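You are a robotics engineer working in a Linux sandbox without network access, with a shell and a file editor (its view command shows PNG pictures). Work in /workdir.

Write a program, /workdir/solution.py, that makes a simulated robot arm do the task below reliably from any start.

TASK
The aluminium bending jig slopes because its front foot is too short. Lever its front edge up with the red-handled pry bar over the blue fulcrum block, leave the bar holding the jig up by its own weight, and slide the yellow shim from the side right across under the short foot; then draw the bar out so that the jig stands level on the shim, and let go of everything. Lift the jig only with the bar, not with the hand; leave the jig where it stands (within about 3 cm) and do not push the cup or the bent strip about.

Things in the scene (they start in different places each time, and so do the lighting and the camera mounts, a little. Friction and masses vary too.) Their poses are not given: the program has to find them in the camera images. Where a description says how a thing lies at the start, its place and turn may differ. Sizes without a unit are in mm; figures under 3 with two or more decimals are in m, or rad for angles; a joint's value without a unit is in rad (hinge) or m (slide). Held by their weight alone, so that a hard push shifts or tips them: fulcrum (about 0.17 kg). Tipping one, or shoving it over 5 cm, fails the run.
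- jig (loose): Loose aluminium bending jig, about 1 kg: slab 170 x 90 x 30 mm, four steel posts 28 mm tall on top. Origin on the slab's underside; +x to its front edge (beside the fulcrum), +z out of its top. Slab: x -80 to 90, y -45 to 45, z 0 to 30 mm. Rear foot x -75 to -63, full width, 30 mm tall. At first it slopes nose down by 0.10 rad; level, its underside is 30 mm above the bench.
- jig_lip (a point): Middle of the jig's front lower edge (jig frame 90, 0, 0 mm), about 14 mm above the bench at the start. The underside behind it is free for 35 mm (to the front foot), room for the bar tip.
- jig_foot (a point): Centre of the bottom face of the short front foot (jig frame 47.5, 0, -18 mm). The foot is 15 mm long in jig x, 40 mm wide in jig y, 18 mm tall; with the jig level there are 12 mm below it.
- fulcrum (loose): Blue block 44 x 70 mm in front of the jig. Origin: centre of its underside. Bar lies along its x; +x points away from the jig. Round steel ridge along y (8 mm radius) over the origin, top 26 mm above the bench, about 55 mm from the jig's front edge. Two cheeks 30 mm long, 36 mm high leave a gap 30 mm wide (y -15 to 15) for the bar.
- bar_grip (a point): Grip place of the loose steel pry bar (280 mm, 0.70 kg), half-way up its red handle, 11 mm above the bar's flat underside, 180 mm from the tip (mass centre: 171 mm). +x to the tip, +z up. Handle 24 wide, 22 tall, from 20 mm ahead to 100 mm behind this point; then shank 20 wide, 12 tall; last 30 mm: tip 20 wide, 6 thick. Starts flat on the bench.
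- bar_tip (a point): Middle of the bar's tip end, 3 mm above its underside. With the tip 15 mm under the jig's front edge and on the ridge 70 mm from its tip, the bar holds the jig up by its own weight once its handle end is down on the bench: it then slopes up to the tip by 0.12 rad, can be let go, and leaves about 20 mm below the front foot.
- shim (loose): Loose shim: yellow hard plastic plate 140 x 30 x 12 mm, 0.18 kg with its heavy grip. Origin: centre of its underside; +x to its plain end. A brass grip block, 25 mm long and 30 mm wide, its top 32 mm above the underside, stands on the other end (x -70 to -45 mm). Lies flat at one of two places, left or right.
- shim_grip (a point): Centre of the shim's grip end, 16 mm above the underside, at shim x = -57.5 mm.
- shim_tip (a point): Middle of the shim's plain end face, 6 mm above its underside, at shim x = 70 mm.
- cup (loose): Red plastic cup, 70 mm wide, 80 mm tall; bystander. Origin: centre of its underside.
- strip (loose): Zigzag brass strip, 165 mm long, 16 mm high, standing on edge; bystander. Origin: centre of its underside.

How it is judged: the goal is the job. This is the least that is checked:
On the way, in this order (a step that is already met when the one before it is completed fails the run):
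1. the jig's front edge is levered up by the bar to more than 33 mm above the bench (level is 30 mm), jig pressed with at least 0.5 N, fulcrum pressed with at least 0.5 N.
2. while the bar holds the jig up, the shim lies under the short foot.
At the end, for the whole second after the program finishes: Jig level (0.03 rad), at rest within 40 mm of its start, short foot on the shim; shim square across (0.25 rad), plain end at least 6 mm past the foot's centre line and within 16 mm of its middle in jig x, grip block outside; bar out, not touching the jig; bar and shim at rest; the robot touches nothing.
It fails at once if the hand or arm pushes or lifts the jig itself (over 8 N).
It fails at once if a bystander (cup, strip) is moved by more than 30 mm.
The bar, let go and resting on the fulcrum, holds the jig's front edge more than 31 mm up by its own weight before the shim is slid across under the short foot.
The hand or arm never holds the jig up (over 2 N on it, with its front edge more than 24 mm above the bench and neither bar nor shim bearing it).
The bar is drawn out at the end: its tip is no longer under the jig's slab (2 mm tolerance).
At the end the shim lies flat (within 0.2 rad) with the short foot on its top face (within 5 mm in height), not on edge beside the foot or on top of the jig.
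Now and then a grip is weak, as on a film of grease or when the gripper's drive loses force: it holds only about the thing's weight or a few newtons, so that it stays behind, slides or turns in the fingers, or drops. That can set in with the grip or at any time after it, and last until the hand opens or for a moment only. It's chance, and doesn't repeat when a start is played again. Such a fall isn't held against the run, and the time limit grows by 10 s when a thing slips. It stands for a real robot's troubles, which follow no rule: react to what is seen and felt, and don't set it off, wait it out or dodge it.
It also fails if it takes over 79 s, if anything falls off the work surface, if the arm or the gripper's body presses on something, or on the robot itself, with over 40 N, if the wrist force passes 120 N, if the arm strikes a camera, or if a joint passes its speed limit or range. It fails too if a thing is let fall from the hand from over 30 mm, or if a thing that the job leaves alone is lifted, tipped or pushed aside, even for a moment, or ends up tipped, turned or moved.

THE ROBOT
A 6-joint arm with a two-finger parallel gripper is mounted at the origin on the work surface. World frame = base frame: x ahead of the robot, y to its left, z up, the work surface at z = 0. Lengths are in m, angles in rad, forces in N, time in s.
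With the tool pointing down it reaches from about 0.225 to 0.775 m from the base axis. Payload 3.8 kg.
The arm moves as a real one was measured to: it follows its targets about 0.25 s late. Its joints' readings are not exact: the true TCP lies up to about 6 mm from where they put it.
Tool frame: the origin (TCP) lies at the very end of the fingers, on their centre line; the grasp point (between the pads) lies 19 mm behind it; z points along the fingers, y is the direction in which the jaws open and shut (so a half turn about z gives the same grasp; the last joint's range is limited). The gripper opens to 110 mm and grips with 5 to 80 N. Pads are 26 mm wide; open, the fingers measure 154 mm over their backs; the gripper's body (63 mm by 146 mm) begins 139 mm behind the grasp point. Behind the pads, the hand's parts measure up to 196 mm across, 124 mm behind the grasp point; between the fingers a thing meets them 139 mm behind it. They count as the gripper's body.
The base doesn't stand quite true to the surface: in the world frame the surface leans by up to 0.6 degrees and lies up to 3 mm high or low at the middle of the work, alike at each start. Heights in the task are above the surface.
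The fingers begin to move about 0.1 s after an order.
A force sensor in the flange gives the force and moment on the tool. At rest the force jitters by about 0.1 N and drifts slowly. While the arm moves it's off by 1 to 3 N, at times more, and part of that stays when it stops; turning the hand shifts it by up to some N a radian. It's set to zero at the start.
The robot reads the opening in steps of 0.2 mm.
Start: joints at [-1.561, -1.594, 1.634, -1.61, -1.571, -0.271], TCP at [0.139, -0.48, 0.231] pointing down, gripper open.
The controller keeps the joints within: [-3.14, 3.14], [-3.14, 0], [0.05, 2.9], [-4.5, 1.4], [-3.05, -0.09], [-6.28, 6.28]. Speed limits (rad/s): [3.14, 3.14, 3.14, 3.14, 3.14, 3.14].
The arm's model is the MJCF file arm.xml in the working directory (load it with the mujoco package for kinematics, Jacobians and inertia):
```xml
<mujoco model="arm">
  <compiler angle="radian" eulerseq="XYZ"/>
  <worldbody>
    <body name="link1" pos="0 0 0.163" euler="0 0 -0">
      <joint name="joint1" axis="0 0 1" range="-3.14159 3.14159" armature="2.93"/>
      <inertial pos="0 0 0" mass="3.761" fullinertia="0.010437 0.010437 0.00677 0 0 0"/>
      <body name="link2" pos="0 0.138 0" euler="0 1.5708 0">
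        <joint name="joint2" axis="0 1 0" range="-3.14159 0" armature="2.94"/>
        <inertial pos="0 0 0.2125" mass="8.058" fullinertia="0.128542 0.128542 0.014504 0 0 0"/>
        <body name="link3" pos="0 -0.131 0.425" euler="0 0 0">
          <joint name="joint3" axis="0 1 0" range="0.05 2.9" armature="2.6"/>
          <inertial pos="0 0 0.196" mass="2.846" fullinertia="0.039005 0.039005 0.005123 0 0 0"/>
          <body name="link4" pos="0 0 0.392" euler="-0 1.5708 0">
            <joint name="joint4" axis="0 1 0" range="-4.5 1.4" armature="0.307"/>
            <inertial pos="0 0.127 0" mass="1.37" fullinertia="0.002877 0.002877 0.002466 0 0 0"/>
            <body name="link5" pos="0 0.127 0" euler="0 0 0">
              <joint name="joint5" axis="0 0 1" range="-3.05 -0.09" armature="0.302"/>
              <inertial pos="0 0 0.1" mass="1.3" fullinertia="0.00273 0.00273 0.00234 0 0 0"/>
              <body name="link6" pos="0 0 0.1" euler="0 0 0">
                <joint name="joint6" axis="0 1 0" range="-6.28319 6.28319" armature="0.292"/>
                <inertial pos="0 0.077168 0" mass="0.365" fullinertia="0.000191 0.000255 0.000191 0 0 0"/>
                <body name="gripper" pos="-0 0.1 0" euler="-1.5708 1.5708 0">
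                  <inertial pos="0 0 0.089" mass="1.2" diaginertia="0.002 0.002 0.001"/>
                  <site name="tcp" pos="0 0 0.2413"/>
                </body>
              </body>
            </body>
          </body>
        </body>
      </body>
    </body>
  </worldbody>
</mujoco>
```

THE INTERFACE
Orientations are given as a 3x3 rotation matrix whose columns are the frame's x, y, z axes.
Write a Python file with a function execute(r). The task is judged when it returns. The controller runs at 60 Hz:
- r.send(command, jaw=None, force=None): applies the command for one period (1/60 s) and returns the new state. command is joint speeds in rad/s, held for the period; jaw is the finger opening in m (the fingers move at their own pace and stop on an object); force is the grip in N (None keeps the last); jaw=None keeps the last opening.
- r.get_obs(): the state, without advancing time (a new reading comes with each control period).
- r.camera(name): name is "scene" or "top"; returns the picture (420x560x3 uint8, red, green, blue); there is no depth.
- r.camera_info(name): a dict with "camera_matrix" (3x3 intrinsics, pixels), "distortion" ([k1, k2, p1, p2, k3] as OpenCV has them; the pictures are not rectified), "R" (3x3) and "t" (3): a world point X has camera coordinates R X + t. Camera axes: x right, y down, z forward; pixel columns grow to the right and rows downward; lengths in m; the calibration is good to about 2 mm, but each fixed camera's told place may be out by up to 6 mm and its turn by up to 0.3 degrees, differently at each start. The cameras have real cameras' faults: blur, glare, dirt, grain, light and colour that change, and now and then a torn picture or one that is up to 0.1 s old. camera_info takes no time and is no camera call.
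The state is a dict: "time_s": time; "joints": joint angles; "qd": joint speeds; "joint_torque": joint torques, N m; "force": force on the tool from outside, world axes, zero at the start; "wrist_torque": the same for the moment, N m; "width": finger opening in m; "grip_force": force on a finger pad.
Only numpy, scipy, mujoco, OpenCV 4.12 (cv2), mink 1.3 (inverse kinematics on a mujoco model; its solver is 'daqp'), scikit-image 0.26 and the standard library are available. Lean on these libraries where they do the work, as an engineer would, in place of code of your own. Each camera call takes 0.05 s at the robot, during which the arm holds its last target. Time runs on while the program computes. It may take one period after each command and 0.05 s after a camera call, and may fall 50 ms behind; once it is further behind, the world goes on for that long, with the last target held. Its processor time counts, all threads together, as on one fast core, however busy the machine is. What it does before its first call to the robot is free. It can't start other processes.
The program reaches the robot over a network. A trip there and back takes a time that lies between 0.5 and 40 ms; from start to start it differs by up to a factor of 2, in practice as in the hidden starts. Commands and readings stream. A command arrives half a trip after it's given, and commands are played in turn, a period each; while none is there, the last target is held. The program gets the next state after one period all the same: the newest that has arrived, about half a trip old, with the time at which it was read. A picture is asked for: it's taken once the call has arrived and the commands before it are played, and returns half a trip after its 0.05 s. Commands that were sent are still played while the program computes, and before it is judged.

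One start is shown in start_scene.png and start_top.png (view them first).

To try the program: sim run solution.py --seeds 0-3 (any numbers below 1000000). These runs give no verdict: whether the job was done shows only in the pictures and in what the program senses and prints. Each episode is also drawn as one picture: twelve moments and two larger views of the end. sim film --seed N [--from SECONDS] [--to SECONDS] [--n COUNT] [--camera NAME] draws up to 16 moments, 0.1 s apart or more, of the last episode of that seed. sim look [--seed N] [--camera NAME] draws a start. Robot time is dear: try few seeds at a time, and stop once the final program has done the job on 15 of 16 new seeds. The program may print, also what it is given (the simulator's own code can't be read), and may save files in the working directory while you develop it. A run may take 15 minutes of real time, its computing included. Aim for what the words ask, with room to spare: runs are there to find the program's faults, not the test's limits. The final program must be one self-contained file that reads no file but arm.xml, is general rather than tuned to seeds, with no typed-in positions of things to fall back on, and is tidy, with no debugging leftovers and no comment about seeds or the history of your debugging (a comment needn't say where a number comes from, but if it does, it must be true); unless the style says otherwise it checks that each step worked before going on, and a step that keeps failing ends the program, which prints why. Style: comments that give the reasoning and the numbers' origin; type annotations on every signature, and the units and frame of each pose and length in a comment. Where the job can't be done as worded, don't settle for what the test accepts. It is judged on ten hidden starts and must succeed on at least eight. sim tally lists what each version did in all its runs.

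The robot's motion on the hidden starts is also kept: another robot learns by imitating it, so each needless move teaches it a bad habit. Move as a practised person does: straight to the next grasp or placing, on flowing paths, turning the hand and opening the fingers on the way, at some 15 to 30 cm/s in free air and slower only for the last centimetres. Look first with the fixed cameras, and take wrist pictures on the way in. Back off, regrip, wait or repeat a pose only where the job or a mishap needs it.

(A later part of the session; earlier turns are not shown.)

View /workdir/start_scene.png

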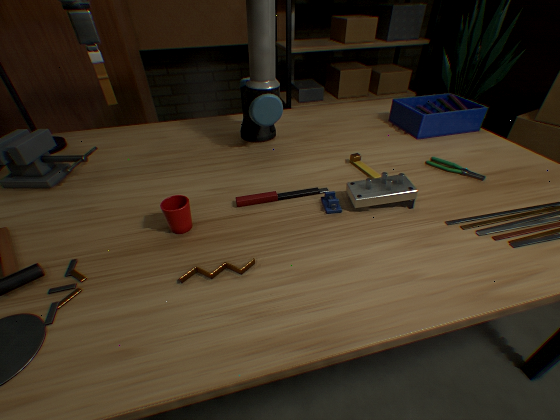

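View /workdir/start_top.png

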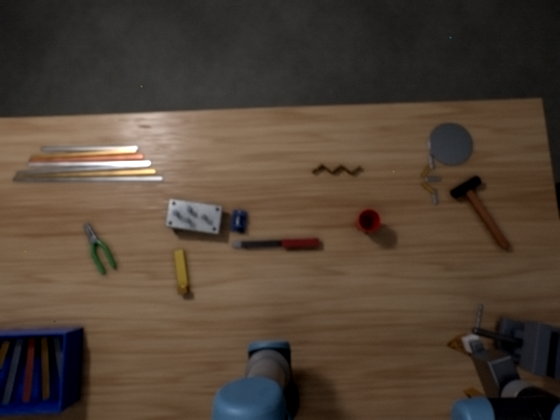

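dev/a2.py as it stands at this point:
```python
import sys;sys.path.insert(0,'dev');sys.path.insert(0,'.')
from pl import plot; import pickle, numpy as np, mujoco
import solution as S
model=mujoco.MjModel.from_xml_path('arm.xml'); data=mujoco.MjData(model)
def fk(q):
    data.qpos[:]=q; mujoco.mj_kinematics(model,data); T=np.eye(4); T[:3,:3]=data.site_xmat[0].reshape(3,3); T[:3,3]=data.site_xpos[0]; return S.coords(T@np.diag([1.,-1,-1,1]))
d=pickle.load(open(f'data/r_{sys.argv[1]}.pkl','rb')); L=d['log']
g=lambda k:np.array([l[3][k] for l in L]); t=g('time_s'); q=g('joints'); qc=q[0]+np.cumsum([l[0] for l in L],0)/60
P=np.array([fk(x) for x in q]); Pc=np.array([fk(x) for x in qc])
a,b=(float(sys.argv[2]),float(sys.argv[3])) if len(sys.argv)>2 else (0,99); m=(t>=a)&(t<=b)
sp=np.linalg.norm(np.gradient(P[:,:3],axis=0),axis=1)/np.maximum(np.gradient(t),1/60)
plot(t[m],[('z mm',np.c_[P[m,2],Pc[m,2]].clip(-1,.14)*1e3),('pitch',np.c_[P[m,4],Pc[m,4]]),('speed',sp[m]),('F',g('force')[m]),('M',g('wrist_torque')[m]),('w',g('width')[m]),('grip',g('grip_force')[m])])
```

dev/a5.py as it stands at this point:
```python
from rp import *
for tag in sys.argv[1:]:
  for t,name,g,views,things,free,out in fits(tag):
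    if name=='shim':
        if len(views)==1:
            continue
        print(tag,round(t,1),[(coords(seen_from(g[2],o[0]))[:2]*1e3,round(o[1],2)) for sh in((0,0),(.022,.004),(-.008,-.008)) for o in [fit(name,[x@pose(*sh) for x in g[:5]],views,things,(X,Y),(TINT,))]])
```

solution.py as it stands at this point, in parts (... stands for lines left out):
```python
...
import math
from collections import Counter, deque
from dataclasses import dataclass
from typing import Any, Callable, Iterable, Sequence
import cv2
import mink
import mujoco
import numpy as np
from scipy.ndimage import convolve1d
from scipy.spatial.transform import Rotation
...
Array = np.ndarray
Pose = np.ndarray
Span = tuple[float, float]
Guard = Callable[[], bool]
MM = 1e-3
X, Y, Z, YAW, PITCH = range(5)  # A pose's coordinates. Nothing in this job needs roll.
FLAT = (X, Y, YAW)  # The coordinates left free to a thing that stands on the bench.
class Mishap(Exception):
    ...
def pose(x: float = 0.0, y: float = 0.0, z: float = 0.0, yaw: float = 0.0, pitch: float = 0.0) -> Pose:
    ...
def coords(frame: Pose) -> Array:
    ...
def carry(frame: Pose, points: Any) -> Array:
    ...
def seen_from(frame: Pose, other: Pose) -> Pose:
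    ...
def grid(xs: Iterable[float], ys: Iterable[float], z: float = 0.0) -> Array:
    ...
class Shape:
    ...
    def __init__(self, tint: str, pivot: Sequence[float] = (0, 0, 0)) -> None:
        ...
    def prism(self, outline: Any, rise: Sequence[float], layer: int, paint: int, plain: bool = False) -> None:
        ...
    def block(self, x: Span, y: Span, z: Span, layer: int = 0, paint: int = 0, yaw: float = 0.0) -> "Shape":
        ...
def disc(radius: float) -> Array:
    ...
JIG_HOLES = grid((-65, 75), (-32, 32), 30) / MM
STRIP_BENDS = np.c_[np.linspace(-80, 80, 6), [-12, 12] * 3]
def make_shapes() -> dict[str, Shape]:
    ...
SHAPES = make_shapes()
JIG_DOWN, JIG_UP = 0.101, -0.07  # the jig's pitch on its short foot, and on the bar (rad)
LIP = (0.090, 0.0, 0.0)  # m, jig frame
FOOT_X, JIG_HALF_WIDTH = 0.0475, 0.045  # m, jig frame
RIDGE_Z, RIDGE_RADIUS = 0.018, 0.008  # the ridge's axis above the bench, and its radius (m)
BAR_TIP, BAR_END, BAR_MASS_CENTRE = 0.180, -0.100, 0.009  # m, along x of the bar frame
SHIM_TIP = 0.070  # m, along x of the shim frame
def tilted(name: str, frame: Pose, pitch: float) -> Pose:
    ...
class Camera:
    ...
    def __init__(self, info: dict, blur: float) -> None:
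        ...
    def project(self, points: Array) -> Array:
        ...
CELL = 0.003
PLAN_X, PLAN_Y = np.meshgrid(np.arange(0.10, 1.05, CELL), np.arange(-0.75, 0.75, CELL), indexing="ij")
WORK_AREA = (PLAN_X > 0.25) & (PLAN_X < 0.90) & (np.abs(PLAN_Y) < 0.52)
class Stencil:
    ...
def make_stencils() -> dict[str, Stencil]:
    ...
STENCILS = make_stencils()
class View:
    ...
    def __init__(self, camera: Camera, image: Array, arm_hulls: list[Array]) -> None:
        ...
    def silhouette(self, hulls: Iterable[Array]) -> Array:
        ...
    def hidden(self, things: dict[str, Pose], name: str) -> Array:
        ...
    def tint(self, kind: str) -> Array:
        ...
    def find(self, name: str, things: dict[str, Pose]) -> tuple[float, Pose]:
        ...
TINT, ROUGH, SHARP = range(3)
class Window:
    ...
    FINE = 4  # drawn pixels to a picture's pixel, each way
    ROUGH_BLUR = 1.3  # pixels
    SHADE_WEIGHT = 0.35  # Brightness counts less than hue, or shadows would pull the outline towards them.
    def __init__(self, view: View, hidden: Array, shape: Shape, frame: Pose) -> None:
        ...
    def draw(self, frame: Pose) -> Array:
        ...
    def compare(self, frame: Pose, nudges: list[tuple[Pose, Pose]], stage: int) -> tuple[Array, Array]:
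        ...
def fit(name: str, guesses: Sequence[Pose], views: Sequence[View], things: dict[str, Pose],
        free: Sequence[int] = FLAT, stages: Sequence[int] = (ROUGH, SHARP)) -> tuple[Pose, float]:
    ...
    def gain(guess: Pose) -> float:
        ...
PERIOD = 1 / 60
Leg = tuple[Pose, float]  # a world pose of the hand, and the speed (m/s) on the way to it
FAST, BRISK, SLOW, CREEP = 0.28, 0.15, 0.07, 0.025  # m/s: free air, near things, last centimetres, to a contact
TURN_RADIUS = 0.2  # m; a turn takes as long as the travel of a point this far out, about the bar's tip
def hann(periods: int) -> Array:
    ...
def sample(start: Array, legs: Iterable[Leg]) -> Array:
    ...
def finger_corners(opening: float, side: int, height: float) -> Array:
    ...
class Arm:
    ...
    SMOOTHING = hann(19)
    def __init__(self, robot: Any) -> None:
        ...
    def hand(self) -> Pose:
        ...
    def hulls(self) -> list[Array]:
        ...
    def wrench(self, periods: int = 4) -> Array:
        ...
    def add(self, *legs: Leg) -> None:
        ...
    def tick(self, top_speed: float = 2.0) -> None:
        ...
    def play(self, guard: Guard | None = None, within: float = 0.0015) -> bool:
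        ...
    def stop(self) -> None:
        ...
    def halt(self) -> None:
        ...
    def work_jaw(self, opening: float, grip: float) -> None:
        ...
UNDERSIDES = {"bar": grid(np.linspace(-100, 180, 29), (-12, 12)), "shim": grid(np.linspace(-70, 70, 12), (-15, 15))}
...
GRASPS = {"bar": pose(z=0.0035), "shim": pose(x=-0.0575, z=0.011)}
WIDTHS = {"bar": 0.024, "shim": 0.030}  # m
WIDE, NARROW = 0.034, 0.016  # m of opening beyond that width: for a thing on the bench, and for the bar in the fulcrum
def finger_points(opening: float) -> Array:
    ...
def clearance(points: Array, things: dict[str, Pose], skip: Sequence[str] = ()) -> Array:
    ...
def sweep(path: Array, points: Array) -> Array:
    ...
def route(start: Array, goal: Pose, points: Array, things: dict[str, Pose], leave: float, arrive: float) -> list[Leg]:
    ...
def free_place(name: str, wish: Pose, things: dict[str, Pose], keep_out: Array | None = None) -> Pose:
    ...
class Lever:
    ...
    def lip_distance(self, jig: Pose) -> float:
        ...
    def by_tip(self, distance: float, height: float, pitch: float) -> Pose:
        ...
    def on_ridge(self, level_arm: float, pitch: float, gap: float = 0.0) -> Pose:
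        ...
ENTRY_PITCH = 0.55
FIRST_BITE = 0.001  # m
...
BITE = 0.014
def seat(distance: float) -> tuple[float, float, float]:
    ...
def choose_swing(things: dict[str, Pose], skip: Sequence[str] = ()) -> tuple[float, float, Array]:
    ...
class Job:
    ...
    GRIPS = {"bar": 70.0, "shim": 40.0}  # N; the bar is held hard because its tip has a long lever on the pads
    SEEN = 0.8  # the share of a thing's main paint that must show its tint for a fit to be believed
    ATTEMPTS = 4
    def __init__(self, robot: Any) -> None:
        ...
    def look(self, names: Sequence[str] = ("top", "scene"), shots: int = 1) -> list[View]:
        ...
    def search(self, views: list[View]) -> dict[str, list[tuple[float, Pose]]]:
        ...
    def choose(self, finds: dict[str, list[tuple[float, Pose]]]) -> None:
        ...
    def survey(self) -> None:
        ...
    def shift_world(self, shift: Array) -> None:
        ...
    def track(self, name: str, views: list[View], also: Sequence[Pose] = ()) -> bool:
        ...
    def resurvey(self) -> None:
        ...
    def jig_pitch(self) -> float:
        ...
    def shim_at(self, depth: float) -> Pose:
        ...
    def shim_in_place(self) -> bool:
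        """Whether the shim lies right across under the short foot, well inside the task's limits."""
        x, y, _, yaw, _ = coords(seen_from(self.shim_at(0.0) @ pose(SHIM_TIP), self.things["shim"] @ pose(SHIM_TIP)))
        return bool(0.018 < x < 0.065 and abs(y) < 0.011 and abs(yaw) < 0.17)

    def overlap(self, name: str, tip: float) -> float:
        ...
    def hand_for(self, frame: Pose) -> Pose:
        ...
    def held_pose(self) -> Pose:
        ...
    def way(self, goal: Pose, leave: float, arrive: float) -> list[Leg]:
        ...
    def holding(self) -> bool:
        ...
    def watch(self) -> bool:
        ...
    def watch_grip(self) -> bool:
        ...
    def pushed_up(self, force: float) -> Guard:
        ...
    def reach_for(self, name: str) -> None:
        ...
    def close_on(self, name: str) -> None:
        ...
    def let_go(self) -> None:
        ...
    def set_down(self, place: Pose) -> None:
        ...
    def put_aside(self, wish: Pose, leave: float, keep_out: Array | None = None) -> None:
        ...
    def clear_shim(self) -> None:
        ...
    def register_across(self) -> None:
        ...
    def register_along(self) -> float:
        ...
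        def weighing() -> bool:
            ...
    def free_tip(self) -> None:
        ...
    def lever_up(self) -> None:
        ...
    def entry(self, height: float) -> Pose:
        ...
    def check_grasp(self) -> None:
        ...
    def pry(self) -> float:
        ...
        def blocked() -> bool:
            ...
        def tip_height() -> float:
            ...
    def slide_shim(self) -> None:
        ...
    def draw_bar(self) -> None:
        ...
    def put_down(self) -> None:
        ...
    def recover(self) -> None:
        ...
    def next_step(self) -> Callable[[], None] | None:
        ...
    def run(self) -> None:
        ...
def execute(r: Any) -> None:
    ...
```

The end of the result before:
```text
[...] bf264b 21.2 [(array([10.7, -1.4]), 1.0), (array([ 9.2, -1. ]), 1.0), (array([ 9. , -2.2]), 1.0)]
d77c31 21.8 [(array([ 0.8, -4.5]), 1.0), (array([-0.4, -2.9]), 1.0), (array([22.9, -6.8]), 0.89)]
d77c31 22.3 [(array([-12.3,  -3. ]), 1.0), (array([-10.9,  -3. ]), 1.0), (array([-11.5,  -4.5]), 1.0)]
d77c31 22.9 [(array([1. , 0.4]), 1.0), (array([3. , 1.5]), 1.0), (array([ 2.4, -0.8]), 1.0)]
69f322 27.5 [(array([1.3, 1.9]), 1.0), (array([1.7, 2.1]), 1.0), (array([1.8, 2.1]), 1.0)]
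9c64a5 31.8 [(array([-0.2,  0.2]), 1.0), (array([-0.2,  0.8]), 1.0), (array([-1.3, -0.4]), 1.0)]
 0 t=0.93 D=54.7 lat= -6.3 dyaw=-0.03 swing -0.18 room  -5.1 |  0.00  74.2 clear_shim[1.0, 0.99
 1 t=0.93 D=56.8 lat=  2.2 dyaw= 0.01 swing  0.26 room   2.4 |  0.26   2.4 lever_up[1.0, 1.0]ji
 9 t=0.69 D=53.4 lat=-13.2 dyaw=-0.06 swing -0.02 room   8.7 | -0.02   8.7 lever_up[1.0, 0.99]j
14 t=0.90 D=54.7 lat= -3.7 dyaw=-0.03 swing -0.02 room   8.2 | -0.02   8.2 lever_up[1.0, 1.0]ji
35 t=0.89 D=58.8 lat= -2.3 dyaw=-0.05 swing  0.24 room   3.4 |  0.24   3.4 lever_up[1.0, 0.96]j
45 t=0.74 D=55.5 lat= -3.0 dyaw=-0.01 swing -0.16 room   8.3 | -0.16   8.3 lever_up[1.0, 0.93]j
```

```bash
cd /workdir; sed -i 's/0.018 < x < 0.065/0.022 < x < 0.068/' solution.py; sim run dev/run.py --seeds 5-9 | grep -v "drawn\|printed"
```

```text
seed 5: ran (27.96 s, 0.92 s of it while the program computed)
  peaks (forces smoothed over 0.04 s; joint_speed as a share of its limit): {'wrist_N': 10.62, 'joint_speed': 0.57}
      3.7-  4.0 close_on (0.02136, '[-0.1  0.   3.9  0.   0.1]')
        fit bar 2 d [-1.1  2.7  0.   0.  -0. ] pitch -0.000 share 0.98 cpu 0.06
      4.0-  4.7 register_along (np.float64(7.342498526007449), '[8.8 0.  3.9 0.  0.1]')
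        fit bar 1 d [ 2.5  0.2 -1.5 -0.   3. ] pitch 0.549 share 0.96 cpu 0.08
      6.0-  6.2 check_grasp 0.02136
      6.0- 10.8 pry high -0.129 end [ 621.9 -174.1   12.3 1462.3 -135.6] w 0.0214
     10.8- 11.1 let_go [ 621.9 -174.1   12.3 1462.3 -135.6]
        fit jig 2 d [ -2.5  -0.3   6.1   5.1 -89.8] pitch -0.090 share 1.00 cpu 0.10
        fit bar 2 d [ 0.1  0.9 -0.   6.  -0. ] pitch -0.129 share 0.97 cpu 0.08
     13.7- 14.0 close_on (0.02784, '[-57.5   0.   11.2   0.   -0. ]')
     17.9- 18.2 let_go [ 606.3   35.3   -0.1 -155.9   -0.6]
        fit shim 2 d [-1.8 -4.5  0.  60.5 -0. ] pitch -0.000 share 0.82 cpu 0.10
     20.8- 21.2 close_on (0.0216, '[0.  0.  3.6 0.  0. ]')
     25.2- 25.5 let_go [ 610.2 -302.4    0.4 1462.3    0.2]
        fit jig 2 d [-0.5  0.1  0.5 -1.6 -6.6] pitch -0.007 share 1.00 cpu 0.16
    Done: the jig stands on the shim, pitched by -0.007 rad.
    saved r_3666d0
seed 6: ran (31.82 s, 1.24 s of it while the program computed)
  peaks (forces smoothed over 0.04 s; joint_speed as a share of its limit): {'wrist_N': 15.11, 'joint_speed': 0.58}
      4.0-  4.3 close_on (0.02136, '[-0.1  0.   3.8  0.   0.2]')
        fit bar 2 d [-0.3  1.6  0.   0.  -0. ] pitch -0.000 share 1.00 cpu 0.07
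      4.3-  5.0 register_along (np.float64(6.98835946230264), '[0.1 0.  3.8 0.  0.2]')
        fit bar 1 d [ 1.2  0.2  2.  -0.  10.6] pitch 0.557 share 0.82 cpu 0.10
      6.4-  6.6 check_grasp 0.01968
      6.4- 10.8 pry high -0.125 end [ 567.9  -51.3   14.5 1488.5 -109.1] w 0.0197
     10.8- 11.1 let_go [ 567.9  -51.3   14.5 1488.5 -109.1]
        fit jig 2 d [ -2.6   0.9   4.8   2.5 -71.3] pitch -0.071 share 1.00 cpu 0.25
        fit bar 2 d [ 1.4  0.2 -0.2  3.5 -0. ] pitch -0.125 share 0.90 cpu 0.09
     14.2- 14.5 close_on (0.02688, '[-57.5   0.   11.2   0.   -0.1]')
     18.6- 18.9 let_go [548.6 157.    0.2 -98.   -0.7]
        fit shim 2 d [-5.   1.1  0.  22.  -0. ] pitch -0.000 share 1.00 cpu 0.11
     21.4- 21.9 close_on (0.01992, '[0.  0.  3.6 0.  0. ]')
    At 22.8 s, in draw_bar: the bar slipped out of the fingers.
     22.8- 23.2 let_go [ 567.7  -50.7   30.7 1488.8   45.4]
        fit jig 2 d [ -2.5   0.1   4.8  -3.2 -70.2] pitch -0.070 share 1.00 cpu 0.18
        fit bar 2 d [29.5  2.1 -3.7 -0.8 -0. ] pitch -0.125 share 0.91 cpu 0.08
     25.1- 25.3 close_on (0.01992, '[-0.   0.   3.8  0.   2.1]')
     29.0- 29.4 let_go [ 557.  -178.9    3.4 1487.8    0.4]
        fit jig 2 d [ 0.3 -0.7 -0.   3.3  0.5] pitch 0.000 share 1.00 cpu 0.18
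    Done: the jig stands on the shim, pitched by 0.000 rad.
    saved r_7a47e9
seed 7: ran (28.82 s, 1.04 s of it while the program computed)
  peaks (forces smoothed over 0.04 s; joint_speed as a share of its limit): {'wrist_N': 13.21, 'joint_speed': 0.57}
      3.9-  4.2 close_on (0.02136, '[-0.1  0.   3.9  0.   0.2]')
        fit bar 2 d [-0.3  2.8  0.   0.  -0. ] pitch -0.000 share 0.98 cpu 0.06
      4.2-  5.0 register_along (np.float64(7.604275526289564), '[4.7 0.  3.9 0.  0.2]')
        fit bar 1 d [ 1.2  0.3  1.2 -0.  12.4] pitch 0.558 share 0.95 cpu 0.07
      6.4-  6.5 check_grasp 0.02136
      6.4- 10.9 pry high -0.128 end [ 553.8 -124.6   13.7 1429.8 -121.6] w 0.0214
     10.9- 11.2 let_go [ 553.8 -124.6   13.7 1429.8 -121.6]
        fit jig 2 d [ -3.7  -0.5   4.9  -4.9 -72.4] pitch -0.072 share 1.00 cpu 0.17
        fit bar 2 d [ 1.3  0.6 -0.2 -5.  -0. ] pitch -0.128 share 0.99 cpu 0.11
     15.0- 15.3 close_on (0.02784, '[-57.5   0.   11.2   0.   -0.1]')
     18.6- 18.9 let_go [550.2  82.9   0.2 -91.4  -0.6]
        fit shim 2 d [ 2.  -0.   0.  51.3 -0. ] pitch -0.000 share 1.00 cpu 0.08
     21.5- 21.9 close_on (0.02136, '[0.  0.  3.6 0.  0. ]')
     26.0- 26.3 let_go [ 598.7 -251.5    0.4 1429.9    0.1]
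        fit jig 2 d [ 0.9  0.8 -0.2  7.2  3.4] pitch 0.003 share 1.00 cpu 0.24
    Done: the jig stands on the shim, pitched by 0.003 rad.
    saved r_5fbd32
seed 8: ran (27.91 s, 0.99 s of it while the program computed)
  peaks (forces smoothed over 0.04 s; joint_speed as a share of its limit): {'wrist_N': 14.06, 'joint_speed': 0.55}
      3.8-  4.1 close_on (0.02136, '[ 0.   0.   3.5  0.  -0.1]')
        fit bar 2 d [-0.1 -4.6  0.   0.  -0. ] pitch -0.000 share 0.94 cpu 0.07
      4.1-  4.8 register_along (np.float64(7.499190885051399), '[ 5.2  0.   3.5  0.  -0.1]')
        fit bar 1 d [ 3.6 -0.2  2.1 -0.  11.3] pitch 0.557 share 0.92 cpu 0.09
      6.4-  6.6 check_grasp 0.02136
      6.4- 10.8 pry high -0.125 end [ 596.1 -104.4   14.2 1615.3 -112.4] w 0.0214
     10.8- 11.1 let_go [ 596.1 -104.4   14.2 1615.3 -112.4]
        fit jig 2 d [ -1.3   0.3   5.4  13.4 -79. ] pitch -0.079 share 1.00 cpu 0.13
        fit bar 2 d [ 0.3  3.5 -0.  -5.3 -0. ] pitch -0.125 share 1.00 cpu 0.10
     14.5- 14.8 close_on (0.02808, '[-57.5   0.   11.2   0.   -0.1]')
     17.8- 18.1 let_go [548.8  97.4   0.6  44.6  -0.7]
        fit shim 2 d [ 1.8  1.5  0.  88.6 -0. ] pitch -0.000 share 1.00 cpu 0.08
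     20.7- 21.1 close_on (0.0216, '[-0.   0.   3.6  0.   0. ]')
     25.1- 25.4 let_go [ 600.9 -233.2    0.2 1615.3   -0. ]
        fit jig 2 d [  0.6   1.5   1.1   1.6 -16.2] pitch -0.016 share 1.00 cpu 0.19
    Done: the jig stands on the shim, pitched by -0.016 rad.
    saved r_ce89c4
seed 9: ran (28.36 s, 1.13 s of it while the program computed)
  peaks (forces smoothed over 0.04 s; joint_speed as a share of its limit): {'wrist_N': 10.65, 'joint_speed': 0.54}
      4.1-  4.4 close_on (0.02136, '[-0.1  0.   3.9  0.   0.1]')
        fit bar 2 d [ 0.9  2.7  0.  -0.  -0. ] pitch -0.000 share 1.00 cpu 0.06
      4.4-  5.1 register_along (np.float64(7.466440713823013), '[8.8 0.  3.9 0.  0.1]')
        fit bar 1 d [ 2.  -0.1 -1.  -0.   1.3] pitch 0.548 share 0.93 cpu 0.08
      6.9-  7.1 check_grasp 0.02136
      6.9- 11.4 pry high -0.126 end [ 684.7  -75.    13.4 1597.7 -121.3] w 0.0214
     11.4- 11.7 let_go [ 684.7  -75.    13.4 1597.7 -121.3]
        fit jig 2 d [ -2.7   0.2   6.2   2.2 -92.5] pitch -0.093 share 1.00 cpu 0.12
        fit bar 2 d [ 0.5  1.2 -0.1 -1.8 -0. ] pitch -0.126 share 0.98 cpu 0.07
     14.4- 14.7 close_on (0.02784, '[-57.5   0.   11.2   0.   -0. ]')
     18.3- 18.6 let_go [649.4 126.   -0.  112.6  -0.3]
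        fit shim 2 d [ -4.5  -4.4   0.  -11.4  -0. ] pitch -0.000 share 1.00 cpu 0.09
     21.1- 21.6 close_on (0.0216, '[-0.   0.   3.6  0.   0. ]')
     25.5- 25.9 let_go [ 667.5 -203.6    0.1 1597.7   -0.1]
        fit jig 2 d [ -0.5  -0.2   1.    8.4 -14.8] pitch -0.015 share 1.00 cpu 0.23
    Done: the jig stands on the shim, pitched by -0.015 rad.
    saved r_520dab
5 run
```

```bash
cd /workdir; export OMP_NUM_THREADS=1 OPENBLAS_NUM_THREADS=1; python dev/a2.py 7a47e9; python dev/rp.py 7a47e9 4 12;  python dev/a5.py 3666d0 7a47e9 5fbd32 ce89c4 520dab
```

View /workdir/pics/p.png

View /workdir/pics/z.png

```text
4.4 bar [-0.3  1.6  0.   0.  -0. ] 1.0
6.5 bar [ 1.2  0.2  2.  -0.  10.6] 0.82
11.2 jig [ -2.6   0.9   4.8   2.5 -71.3] 1.0
11.2 bar [ 1.4  0.2 -0.2  3.5 -0. ] 0.9
3666d0 20.9 [(array([-0.8, -5.1]), 0.84), (array([-1.1, -5.1]), 0.84), (array([-1.2, -5.2]), 0.84)]
7a47e9 21.5 [(array([0.1, 0.1]), 1.0), (array([3.9, 0.5]), 1.0), (array([ 4. , -0.4]), 1.0)]
5fbd32 21.6 [(array([ 5. , -0.7]), 1.0), (array([ 5.3, -0.3]), 1.0), (array([ 5.3, -1.5]), 1.0)]
ce89c4 20.8 [(array([2.2, 0.5]), 1.0), (array([3. , 2.4]), 1.0), (array([ 3.4, -2.4]), 1.0)]
520dab 21.2 [(array([-7.5, -2.3]), 1.0), (array([-7.4, -1.7]), 1.0), (array([-7.2, -2.7]), 1.0)]
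```

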